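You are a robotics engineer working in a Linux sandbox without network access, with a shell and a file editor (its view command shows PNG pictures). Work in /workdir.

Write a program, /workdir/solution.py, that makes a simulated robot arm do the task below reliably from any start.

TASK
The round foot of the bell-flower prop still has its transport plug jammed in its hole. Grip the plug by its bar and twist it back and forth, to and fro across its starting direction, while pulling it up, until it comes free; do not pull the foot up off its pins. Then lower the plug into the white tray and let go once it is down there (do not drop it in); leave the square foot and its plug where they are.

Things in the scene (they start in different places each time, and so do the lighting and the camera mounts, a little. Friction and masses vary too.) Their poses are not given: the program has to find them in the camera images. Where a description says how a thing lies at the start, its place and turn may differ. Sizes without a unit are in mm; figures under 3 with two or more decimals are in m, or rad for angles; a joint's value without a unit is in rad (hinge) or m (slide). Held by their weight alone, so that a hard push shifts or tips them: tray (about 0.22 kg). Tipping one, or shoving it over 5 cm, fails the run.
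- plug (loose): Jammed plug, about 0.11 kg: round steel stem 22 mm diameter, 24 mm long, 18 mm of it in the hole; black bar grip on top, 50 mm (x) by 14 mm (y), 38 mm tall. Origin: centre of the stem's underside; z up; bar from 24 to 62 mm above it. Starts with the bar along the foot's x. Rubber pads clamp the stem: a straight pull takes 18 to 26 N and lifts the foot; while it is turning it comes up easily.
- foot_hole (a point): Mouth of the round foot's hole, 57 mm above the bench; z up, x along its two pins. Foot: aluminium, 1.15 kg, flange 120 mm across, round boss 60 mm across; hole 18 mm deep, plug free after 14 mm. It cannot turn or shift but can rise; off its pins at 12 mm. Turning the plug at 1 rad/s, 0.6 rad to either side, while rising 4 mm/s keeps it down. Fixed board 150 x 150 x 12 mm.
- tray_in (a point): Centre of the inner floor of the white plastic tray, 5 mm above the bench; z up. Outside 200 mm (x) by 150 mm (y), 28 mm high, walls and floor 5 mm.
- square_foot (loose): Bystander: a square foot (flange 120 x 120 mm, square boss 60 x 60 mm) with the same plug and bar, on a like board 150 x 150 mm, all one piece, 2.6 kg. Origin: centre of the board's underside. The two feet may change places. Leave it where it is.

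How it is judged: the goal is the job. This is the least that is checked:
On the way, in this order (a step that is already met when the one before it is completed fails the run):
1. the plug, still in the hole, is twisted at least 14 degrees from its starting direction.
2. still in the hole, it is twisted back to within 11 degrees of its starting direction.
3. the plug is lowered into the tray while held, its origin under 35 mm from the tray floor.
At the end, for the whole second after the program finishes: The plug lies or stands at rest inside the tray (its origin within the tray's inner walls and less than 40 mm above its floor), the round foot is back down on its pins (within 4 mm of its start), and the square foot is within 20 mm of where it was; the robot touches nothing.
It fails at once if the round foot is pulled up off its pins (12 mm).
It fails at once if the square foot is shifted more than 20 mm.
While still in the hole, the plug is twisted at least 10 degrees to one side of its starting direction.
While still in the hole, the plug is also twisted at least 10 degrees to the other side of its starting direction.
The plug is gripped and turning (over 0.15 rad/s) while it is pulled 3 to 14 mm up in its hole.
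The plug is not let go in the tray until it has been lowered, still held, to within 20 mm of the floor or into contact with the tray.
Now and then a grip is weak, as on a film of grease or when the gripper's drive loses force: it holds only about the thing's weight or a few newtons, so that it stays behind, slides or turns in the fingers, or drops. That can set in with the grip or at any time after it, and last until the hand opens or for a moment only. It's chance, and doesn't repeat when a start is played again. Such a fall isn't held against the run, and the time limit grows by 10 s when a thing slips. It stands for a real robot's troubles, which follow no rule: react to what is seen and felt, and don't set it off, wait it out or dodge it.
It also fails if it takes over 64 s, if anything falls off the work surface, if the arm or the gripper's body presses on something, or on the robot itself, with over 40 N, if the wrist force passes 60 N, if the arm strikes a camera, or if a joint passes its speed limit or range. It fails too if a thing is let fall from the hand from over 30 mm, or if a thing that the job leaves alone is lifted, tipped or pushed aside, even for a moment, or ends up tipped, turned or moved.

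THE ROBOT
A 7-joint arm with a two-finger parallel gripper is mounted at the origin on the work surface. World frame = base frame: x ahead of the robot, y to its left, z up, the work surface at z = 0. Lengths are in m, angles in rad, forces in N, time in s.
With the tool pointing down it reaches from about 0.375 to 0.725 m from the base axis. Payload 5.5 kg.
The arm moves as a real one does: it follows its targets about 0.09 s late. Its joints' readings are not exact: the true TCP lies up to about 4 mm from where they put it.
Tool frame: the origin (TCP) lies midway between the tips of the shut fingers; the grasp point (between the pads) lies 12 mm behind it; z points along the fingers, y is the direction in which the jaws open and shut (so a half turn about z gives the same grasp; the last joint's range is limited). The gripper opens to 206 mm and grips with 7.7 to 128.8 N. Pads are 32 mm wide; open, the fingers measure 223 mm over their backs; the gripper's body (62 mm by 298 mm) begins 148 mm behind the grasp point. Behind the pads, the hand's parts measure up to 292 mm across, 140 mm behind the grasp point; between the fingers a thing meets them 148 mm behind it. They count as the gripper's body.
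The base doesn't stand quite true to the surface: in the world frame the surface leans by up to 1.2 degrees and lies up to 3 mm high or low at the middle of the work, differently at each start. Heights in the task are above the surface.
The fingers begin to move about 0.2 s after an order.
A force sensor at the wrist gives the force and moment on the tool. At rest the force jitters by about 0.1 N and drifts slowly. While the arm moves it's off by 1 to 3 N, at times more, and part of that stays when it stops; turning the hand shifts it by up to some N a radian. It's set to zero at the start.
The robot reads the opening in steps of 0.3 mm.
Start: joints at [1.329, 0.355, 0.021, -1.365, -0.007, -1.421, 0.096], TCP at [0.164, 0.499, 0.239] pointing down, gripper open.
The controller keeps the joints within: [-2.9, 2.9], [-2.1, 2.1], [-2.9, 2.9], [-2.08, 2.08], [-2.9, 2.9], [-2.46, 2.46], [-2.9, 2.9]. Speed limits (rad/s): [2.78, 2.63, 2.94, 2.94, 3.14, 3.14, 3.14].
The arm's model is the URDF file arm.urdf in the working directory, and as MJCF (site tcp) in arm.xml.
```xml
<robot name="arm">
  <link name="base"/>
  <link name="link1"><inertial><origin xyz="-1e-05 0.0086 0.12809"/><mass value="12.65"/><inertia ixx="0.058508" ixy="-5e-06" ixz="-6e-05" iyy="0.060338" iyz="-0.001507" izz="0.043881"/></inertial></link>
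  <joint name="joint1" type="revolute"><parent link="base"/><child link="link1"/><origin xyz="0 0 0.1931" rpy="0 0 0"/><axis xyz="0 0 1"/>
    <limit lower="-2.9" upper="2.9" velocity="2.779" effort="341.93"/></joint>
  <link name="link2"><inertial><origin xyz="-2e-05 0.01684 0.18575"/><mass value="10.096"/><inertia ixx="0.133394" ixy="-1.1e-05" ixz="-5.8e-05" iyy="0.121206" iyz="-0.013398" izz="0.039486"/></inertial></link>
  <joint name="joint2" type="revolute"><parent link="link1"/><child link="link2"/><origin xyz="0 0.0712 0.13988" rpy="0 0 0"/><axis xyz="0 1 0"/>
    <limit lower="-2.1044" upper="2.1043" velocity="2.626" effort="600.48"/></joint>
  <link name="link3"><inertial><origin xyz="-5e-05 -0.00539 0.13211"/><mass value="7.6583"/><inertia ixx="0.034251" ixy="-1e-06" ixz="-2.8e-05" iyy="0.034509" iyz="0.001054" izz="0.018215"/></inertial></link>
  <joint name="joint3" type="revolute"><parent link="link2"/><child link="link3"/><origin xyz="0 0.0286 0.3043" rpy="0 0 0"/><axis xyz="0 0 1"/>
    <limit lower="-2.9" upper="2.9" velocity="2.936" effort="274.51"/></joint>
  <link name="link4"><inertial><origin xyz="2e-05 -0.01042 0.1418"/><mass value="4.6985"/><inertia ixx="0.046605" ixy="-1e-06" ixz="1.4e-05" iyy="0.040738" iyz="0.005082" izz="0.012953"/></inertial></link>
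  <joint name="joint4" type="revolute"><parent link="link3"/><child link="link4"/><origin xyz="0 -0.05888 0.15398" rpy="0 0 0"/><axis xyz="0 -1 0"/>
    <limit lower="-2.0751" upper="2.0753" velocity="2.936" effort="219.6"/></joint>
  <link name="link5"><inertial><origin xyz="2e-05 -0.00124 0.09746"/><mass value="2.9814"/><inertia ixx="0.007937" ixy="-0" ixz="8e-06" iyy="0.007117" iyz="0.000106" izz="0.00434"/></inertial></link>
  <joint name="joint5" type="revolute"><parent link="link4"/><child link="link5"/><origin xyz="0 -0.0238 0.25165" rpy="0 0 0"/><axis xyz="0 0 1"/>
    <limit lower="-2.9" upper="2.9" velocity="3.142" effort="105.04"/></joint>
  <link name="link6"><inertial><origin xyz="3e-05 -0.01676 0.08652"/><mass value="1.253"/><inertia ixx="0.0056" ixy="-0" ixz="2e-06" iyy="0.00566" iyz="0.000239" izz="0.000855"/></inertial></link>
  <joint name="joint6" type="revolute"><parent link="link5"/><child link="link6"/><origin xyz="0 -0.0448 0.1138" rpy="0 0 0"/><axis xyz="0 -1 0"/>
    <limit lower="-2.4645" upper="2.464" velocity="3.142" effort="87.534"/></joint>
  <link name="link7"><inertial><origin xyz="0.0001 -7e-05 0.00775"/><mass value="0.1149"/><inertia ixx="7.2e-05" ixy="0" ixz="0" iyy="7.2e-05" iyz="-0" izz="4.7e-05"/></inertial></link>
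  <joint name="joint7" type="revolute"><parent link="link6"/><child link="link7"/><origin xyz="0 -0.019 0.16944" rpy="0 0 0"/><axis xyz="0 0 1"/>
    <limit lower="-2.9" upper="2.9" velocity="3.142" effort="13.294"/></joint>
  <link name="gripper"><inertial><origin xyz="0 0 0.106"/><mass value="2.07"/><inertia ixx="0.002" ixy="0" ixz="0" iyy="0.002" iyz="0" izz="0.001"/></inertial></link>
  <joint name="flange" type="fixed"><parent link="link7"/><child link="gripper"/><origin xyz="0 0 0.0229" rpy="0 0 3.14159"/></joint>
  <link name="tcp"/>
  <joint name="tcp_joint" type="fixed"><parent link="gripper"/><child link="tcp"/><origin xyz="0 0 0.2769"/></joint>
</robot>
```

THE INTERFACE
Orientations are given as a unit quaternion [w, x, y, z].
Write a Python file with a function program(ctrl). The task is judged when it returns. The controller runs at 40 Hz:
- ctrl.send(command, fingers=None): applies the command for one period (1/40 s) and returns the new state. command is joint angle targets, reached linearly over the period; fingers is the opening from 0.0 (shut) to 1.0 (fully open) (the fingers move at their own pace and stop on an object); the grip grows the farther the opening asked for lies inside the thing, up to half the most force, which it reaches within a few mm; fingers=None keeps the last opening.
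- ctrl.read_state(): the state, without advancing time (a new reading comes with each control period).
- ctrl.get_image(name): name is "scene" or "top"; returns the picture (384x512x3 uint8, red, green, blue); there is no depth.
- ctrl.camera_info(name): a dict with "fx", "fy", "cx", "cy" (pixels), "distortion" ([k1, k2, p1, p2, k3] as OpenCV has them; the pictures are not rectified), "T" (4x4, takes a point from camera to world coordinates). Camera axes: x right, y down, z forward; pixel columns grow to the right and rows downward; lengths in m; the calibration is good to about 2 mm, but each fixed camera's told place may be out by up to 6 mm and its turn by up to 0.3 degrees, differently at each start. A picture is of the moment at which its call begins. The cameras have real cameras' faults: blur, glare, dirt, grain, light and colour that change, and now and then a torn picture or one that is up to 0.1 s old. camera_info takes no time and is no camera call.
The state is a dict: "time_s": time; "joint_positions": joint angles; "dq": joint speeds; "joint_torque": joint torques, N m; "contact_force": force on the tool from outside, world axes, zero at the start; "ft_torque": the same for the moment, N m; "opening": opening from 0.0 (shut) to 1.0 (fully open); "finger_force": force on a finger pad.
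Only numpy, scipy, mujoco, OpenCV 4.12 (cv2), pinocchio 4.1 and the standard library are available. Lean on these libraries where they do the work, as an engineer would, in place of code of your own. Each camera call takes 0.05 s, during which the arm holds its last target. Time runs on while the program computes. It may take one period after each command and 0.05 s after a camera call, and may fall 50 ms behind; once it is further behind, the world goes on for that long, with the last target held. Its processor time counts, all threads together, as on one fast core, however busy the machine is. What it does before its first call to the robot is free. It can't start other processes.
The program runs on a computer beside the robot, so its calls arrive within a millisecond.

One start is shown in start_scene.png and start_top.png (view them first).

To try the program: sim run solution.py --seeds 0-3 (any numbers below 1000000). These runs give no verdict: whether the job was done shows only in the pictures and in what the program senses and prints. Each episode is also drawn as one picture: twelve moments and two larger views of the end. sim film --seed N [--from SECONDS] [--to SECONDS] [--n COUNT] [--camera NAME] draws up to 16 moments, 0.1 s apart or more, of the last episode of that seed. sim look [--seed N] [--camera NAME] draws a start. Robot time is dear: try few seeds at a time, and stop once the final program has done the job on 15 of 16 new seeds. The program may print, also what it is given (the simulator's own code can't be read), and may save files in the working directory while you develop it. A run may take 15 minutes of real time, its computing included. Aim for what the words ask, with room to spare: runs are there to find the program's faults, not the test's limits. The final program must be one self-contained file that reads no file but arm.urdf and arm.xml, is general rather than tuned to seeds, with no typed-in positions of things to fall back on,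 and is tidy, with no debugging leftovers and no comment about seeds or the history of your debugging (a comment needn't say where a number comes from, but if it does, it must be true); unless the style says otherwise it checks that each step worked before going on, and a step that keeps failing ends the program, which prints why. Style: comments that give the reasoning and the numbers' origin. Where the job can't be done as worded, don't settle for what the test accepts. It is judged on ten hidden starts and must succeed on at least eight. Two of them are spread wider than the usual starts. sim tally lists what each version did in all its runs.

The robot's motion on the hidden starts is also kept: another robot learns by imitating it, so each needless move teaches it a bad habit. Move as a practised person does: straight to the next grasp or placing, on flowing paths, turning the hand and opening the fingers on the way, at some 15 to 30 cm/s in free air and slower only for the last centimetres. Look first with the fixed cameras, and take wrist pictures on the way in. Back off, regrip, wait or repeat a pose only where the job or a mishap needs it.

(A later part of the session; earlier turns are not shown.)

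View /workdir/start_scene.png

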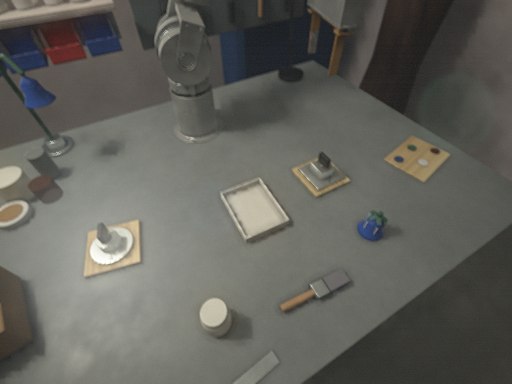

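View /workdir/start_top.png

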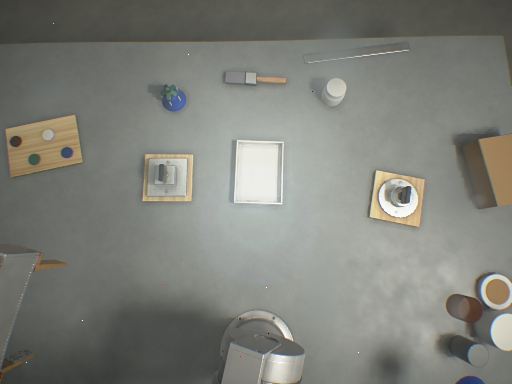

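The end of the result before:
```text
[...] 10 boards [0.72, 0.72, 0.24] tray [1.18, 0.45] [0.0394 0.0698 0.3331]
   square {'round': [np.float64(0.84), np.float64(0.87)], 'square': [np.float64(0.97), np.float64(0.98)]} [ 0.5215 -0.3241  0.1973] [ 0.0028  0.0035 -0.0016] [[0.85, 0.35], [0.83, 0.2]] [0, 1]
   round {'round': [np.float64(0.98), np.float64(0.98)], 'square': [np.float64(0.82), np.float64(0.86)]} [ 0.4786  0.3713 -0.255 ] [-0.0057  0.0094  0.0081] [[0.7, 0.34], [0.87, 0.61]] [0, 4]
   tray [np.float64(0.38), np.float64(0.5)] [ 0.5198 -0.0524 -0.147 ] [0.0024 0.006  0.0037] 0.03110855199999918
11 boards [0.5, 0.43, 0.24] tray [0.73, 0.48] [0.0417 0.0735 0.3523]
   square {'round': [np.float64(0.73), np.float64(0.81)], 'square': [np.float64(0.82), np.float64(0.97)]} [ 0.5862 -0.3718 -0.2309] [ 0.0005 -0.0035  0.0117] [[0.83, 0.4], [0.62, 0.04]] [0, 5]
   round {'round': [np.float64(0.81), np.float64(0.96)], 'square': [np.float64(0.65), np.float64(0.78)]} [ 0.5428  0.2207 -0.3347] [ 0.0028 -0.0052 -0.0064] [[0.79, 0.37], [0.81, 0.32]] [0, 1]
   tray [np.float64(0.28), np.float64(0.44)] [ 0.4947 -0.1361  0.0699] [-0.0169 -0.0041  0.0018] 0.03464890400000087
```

```bash
cd /workdir; cat >> dev/vis.py <<'E'

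def fuse(views, sightings):
    """sightings: list of (per-camera xy, height, per-camera sigma)"""
    n = len(sightings)
    middle = np.mean([s[0] for s in sightings], axis=(0, 1))
    prior = np.array([0.002, 0.009, 0.009] + ([0.003] * 3 + [0.0025] * 3) * len(views))
    def bench(xy, plane):
        return plane[0] + (xy - middle) @ plane[1:]
    def residuals(u):
        errors = u[2 * n:] * prior
        out = [u[2 * n:]]
        for k, view in enumerate(views):
            shift, turn = errors[3 + 6 * k:9 + 6 * k].reshape(2, 3)
            for xy, (seen, height, sigma) in zip(u[:2 * n].reshape(n, 2), sightings):
                ray = np.array([*seen[k], height]) - view.origin
                ray = ray + np.cross(turn, ray)
                eye = view.origin + shift
                hit = eye + ray * (bench(xy, errors[:3]) + height - eye[2]) / ray[2]
                out.append((hit[:2] - xy) / sigma[k])
        return np.concatenate(out)
    u = least_squares(residuals, np.concatenate([np.mean([s[0] for s in sightings], axis=1).ravel(), np.zeros(len(prior))]), method="lm",max_nfev=60)
    plane = u.x[2 * n:2 * n + 3] * prior[:3]
    return [np.array([*xy, bench(xy, plane)]) for xy in u.x[:2 * n].reshape(n, 2)], plane, u.cost

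def survey(V):
    B=search_boards(V);T=search_tray(V,[b[0] for b in B[:2]])
    feet={}
    for b,_ in B[:2]:
        F={s:[fit_foot(v,b,s) for v in V] for s in FOOT_MODELS}
        s=max(F,key=lambda s:sum(f[1] for f in F[s])); feet[s]=F[s]
    F=[fit_tray(v,T[0][0]) for v in V]
    P,plane,c=fuse(V,[([f[0][:2] for f in feet[s]],BOARD_H,[.001,.0015]) for s in ('round','square')]+[([f[0][:2] for f in F],TRAY_H,[.005,.005])])
    print('fuse',P,plane,c,[f[0] for f in feet['round']])
    return P,np.mean([f[0][2] for f in feet['round']]),F[0][0][2]
E
cat > dev/exp1_body.py <<'E'
import mujoco,pickle,time
np.set_printoptions(precision=4,suppress=True,linewidth=200)
DT=1/40
M=mujoco.MjModel.from_xml_path('arm.xml');D=mujoco.MjData(M)
def fk(q):
    D.qpos[:]=q;mujoco.mj_kinematics(M,D);mujoco.mj_comPos(M,D)
    return D.site_xpos[0].copy(),D.site_xmat[0].reshape(3,3).copy()
def ik(q,p,yaw):
    Rt=rot_z(yaw)@np.diag([1.,-1,-1]);q=q.copy();J=np.zeros((6,7))
    for _ in range(3):
        x,R=fk(q);mujoco.mj_jacSite(M,D,J[:3],J[3:],0)
        e=np.r_[p-x,Rotation.from_matrix(Rt@R.T).as_rotvec()]
        k=[0,1,3,4,5,6];q[k]+=np.linalg.solve(J[:,k],e)
    return q
def program(ctrl):
    V=[View(ctrl.camera_info(n),[ctrl.get_image(n) for _ in range(3)]) for n in CAMERAS]
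    P,yaw,ty=survey(V)
    s=ctrl.read_state();q=s['joint_positions'].copy();p,R=fk(q);y=np.arctan2(R[1,0],R[0,0]);print(s['time_s'],p,y,R)
    L=[]
    def send(pp,yy,w,tag):
        nonlocal q,s,p,y
        p,y=pp.copy(),yy;q=ik(q,p,y);s=ctrl.send(q,w/.206);x,R=fk(s['joint_positions'])
        L.append([s['time_s'],tag,*p,y,w,*x,np.arctan2(R[1,0],R[0,0]),s['opening']*.206,s['finger_force'],*s['contact_force'],*s['ft_torque']])
    def move(p1,y1,w,T,tag):
        p0,y0=p.copy(),y;n=int(T/DT)
        for i in range(1,n+1):
            u=i/n;u=u**3*(10-15*u+6*u*u);send(p0+(p1-p0)*u,y0+(y1-y0)*u,w,tag)
    yaw=y+wrap(yaw-y,np.pi)
    g=P[0]+[0,0,.073]
    a0,a1=np.arctan2(p[1],p[0]),np.arctan2(g[1],g[0]);am=(a0+a1)/2
    move(np.array([.5*np.cos(am),.5*np.sin(am),.2]),(y+yaw)/2,.046,2,0)
    move(g+[0,0,.07],yaw,.046,2,0);move(g,yaw,.046,1,1);move(g,yaw,.046,.3,2)
    f0=np.mean([l[13:16] for l in L[-5:]],0);w=.046
    def adm(gain=.0004):
        f=s['contact_force']-f0;f[2]=0;return np.clip(f*gain,-.02,.02)*DT
    while w>.008:
        w-=.01*DT;send(p+adm(.0008),y,w,3)
    for i in range(30): send(p+adm(),y,0,4)
    pg=p.copy()
    for d in (rot_z(y)[:,0],rot_z(y)[:,1]):
        move(pg+d*.0007,y,0,.3,5);move(p,y,0,.3,5);move(pg,y,0,.3,5);move(p,y,0,.3,5)
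    t=0;z=0
    for i in range(200):
        t+=DT;th=.6*np.sin(t*np.pi/2.5);om=.6*np.pi/2.5*np.cos(t*np.pi/2.5)
        send(p+adm(),yaw+th,0,6)
        if np.linalg.norm(s['contact_force']-f0)>40: break
    t=0
    for i in range(240):
        t+=DT;th=.6*np.sin(t*np.pi/1.5);om=.6*np.pi/1.5*np.cos(t*np.pi/1.5)
        send(p+adm()+[0,0,abs(om)*.004*DT],yaw+th,0,7)
        if np.linalg.norm(s['contact_force']-f0)>40: break
    move(p+[0,0,.02],y,0,.6,8);move(p,y,0,.3,8)
    move(P[2]+[0,0,.12],y,0,2,9);move(P[2]+[0,0,.056],y,0,1,9);move(p,y,0,.3,9);f0=s['contact_force']
    for i in range(120):
        send(p-[0,0,.012*DT],y,0,10)
        if s['contact_force'][2]-f0[2]>4:break
    move(p,y,0,.4,11);move(p,y,.04,.8,12);move(p+[0,0,.08],y,.04,.8,13)
    np.save('data/log_exp.npy',np.array(L))
E
cat dev/vis.py dev/exp1_body.py > dev/exp1.py
cat > dev/plot.py <<'E'
import sys,cv2,numpy as np
def plot(t,panels,tag,path,W=1600,H=170):
    im=np.full((H*len(panels)+20,W,3),255,'u1');X=lambda t_:(70+(t_-t[0])/(t[-1]-t[0])*(W-80))
    for k,(name,Y) in enumerate(panels):
        Y=np.array(Y).reshape(len(t),-1);lo,hi=Y.min(),Y.max()+1e-9;y=lambda v:k*H+H-8-(v-lo)/(hi-lo)*(H-22)
        for v in np.linspace(lo,hi,5): cv2.line(im,(70,int(y(v))),(W,int(y(v))),(225,)*3);cv2.putText(im,'%.3g'%v,(2,int(y(v))+4),0,.4,(0,0,0))
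        if lo<0<hi: cv2.line(im,(70,int(y(0))),(W,int(y(0))),(150,)*3)
        for j in range(Y.shape[1]): cv2.polylines(im,[np.c_[X(t),y(Y[:,j])].astype('i4')],0,[(0,0,220),(0,150,0),(220,0,0),(0,0,0)][j],1,cv2.LINE_AA)
        cv2.putText(im,name,(80,k*H+14),0,.5,(0,0,0))
    for i in np.nonzero(np.diff(tag))[0]: cv2.line(im,(int(X(t[i])),0),(int(X(t[i])),im.shape[0]),(200,160,200))
    for s in np.arange(np.ceil(t[0]),t[-1]): cv2.putText(im,'|%d'%s,(int(X(s)),im.shape[0]-4),0,.4,(0,0,0))
    cv2.imwrite(path,im)
if __name__=='__main__':
    L=np.load(sys.argv[1]);L=L[(L[:,0]>=float(sys.argv[2]))&(L[:,0]<=float(sys.argv[3]))]
    c,s=np.cos(L[:,10]),np.sin(L[:,10]);tool=lambda v:np.c_[c*v[:,0]+s*v[:,1],-s*v[:,0]+c*v[:,1],v[:,2]]
    m=L[len(L)//2]
    plot(L[:,0],[('cmd xy-mid, meas xy mm',np.c_[L[:,2:4]-m[2:4],L[:,7:9]-m[2:4]]*1e3),('z cmd/meas',L[:,[4,9]]*1e3),('yaw',np.unwrap(L[:,[5,10]]-m[5],axis=0)),('open',L[:,[6,11]]*1e3),('finger',L[:,12]),('F tool xy',tool(L[:,13:16])[:,:2]),('Fz',L[:,15]),('M tool xy',tool(L[:,16:19])[:,:2]),('Mz',L[:,18])],L[:,1],'dev/out/plot.png')
E
sim run dev/exp1.py --seeds 1; python3 dev/plot.py data/log_exp.npy 6 25; ls pics
```

View /workdir/dev/out/plot.png

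```text
seed 1: ran (33.02 s, 0.59 s of it while the program computed)
  peaks (forces smoothed over 0.04 s; joint_speed as a share of its limit): {'wrist_N': 47.46, 'joint_speed': 0.4}
  printed:
    fuse [array([ 0.3946, -0.2009, -0.0004]), array([ 0.5055,  0.3896, -0.0004]), array([ 0.4983,  0.0131, -0.0003])] [-0.0004  0.0019 -0.0004] 4.999684250566622 [array([ 0.3927, -0.1958,  0.3137]), array([ 0.3965, -0.205 ,  0.3132])]
    0.8917 [0.1635 0.499  0.2384] 1.2540488056513839 [[ 0.3115  0.9503 -0.0002]
     [ 0.9503 -0.3115 -0.    ]
     [-0.0001 -0.0002 -1.    ]]
seed 1 drawn, picture: /workdir/pics/film_13_1.png
1 run
film_13_1.png
look_1.png
```

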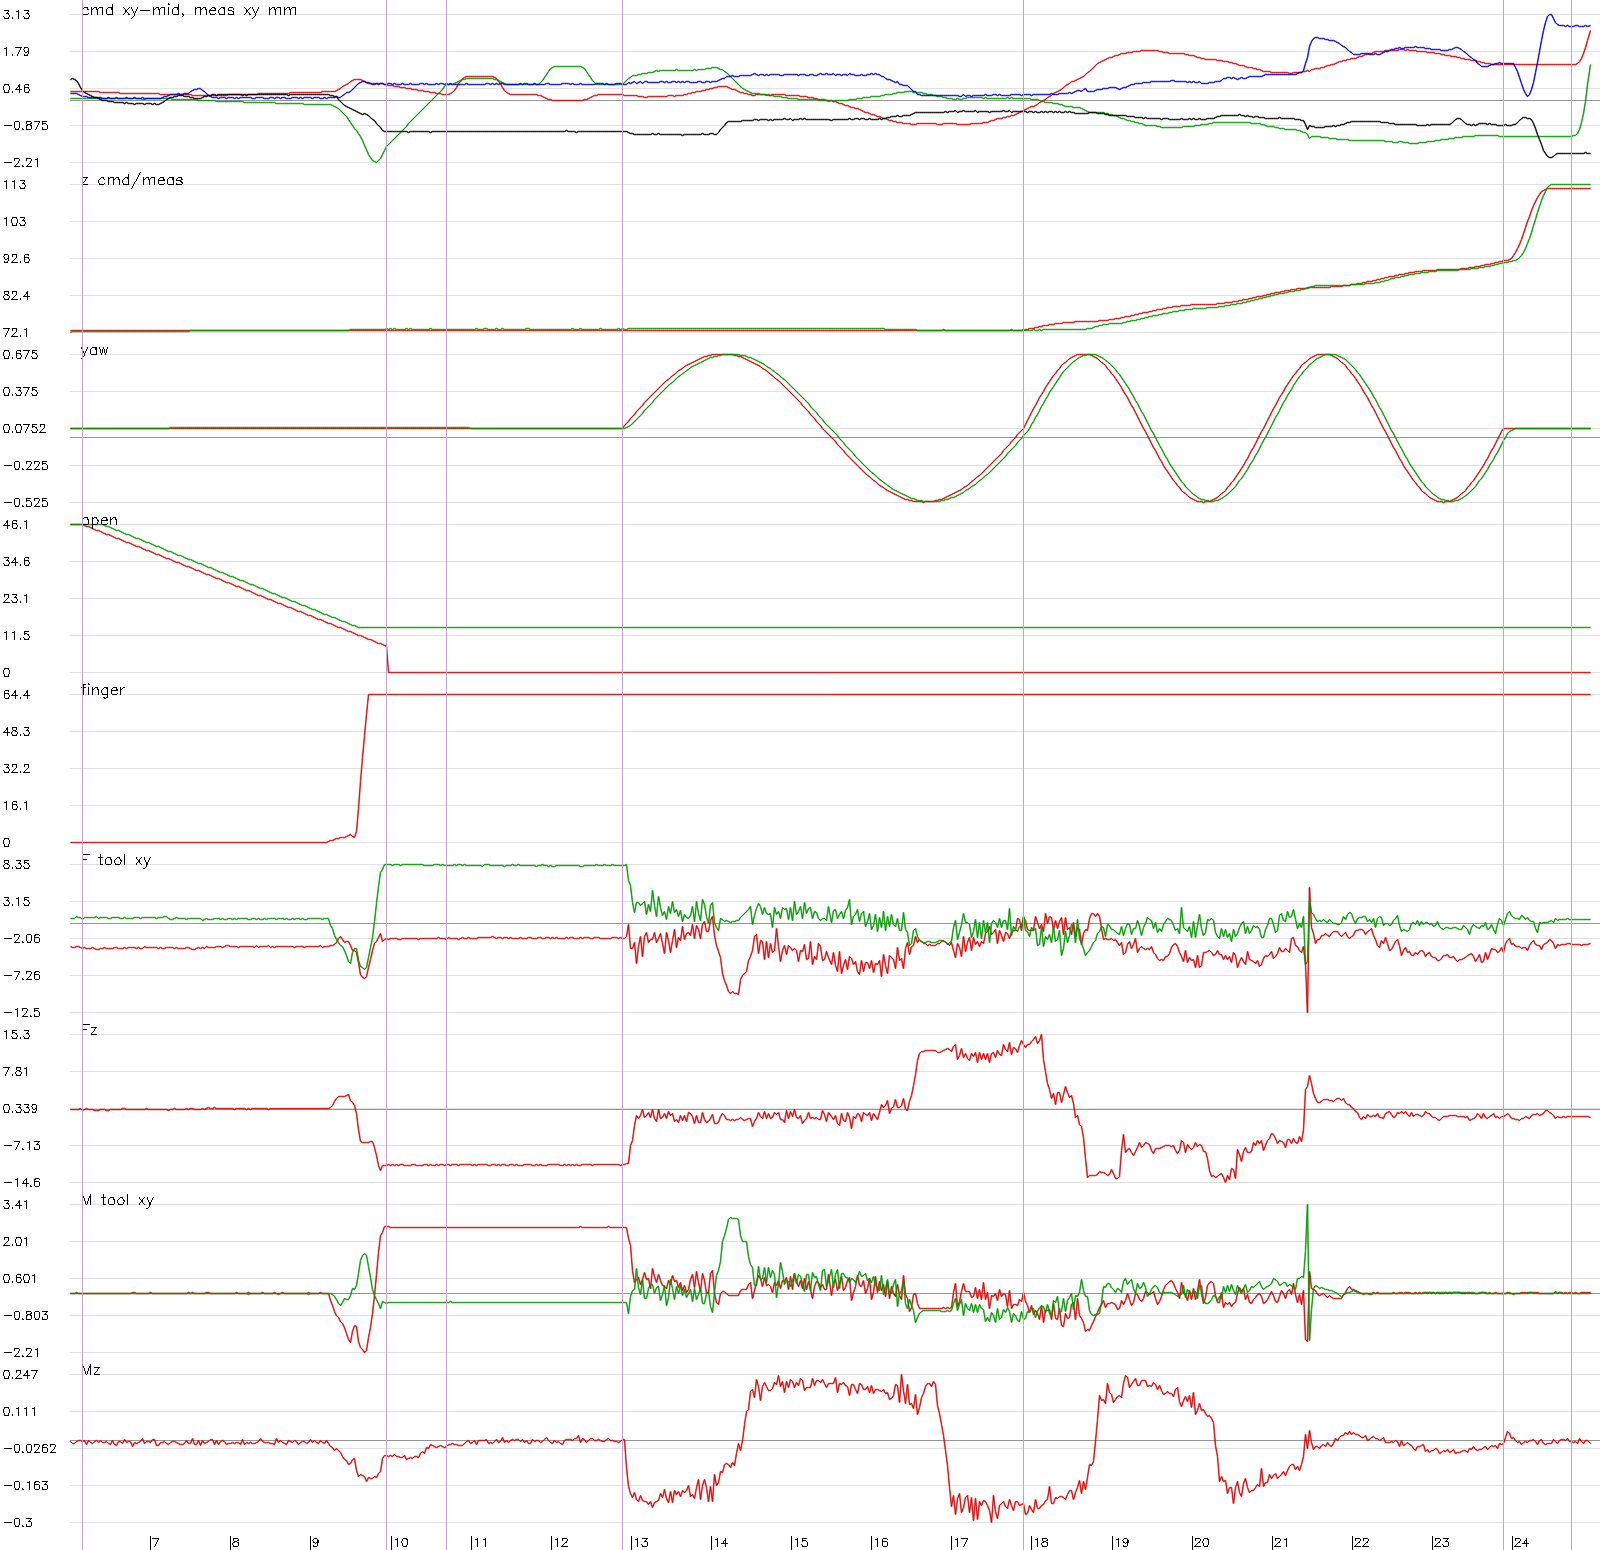

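```bash
cd /workdir; python3 dev/plot.py data/log_exp.npy 25 34; cp dev/out/plot.png dev/out/plot2.png;  python3 dev/plot.py data/log_exp.npy 0 7
```

View /workdir/dev/out/plot2.png

View /workdir/dev/out/plot.png

View /workdir/pics/film_13_1.png

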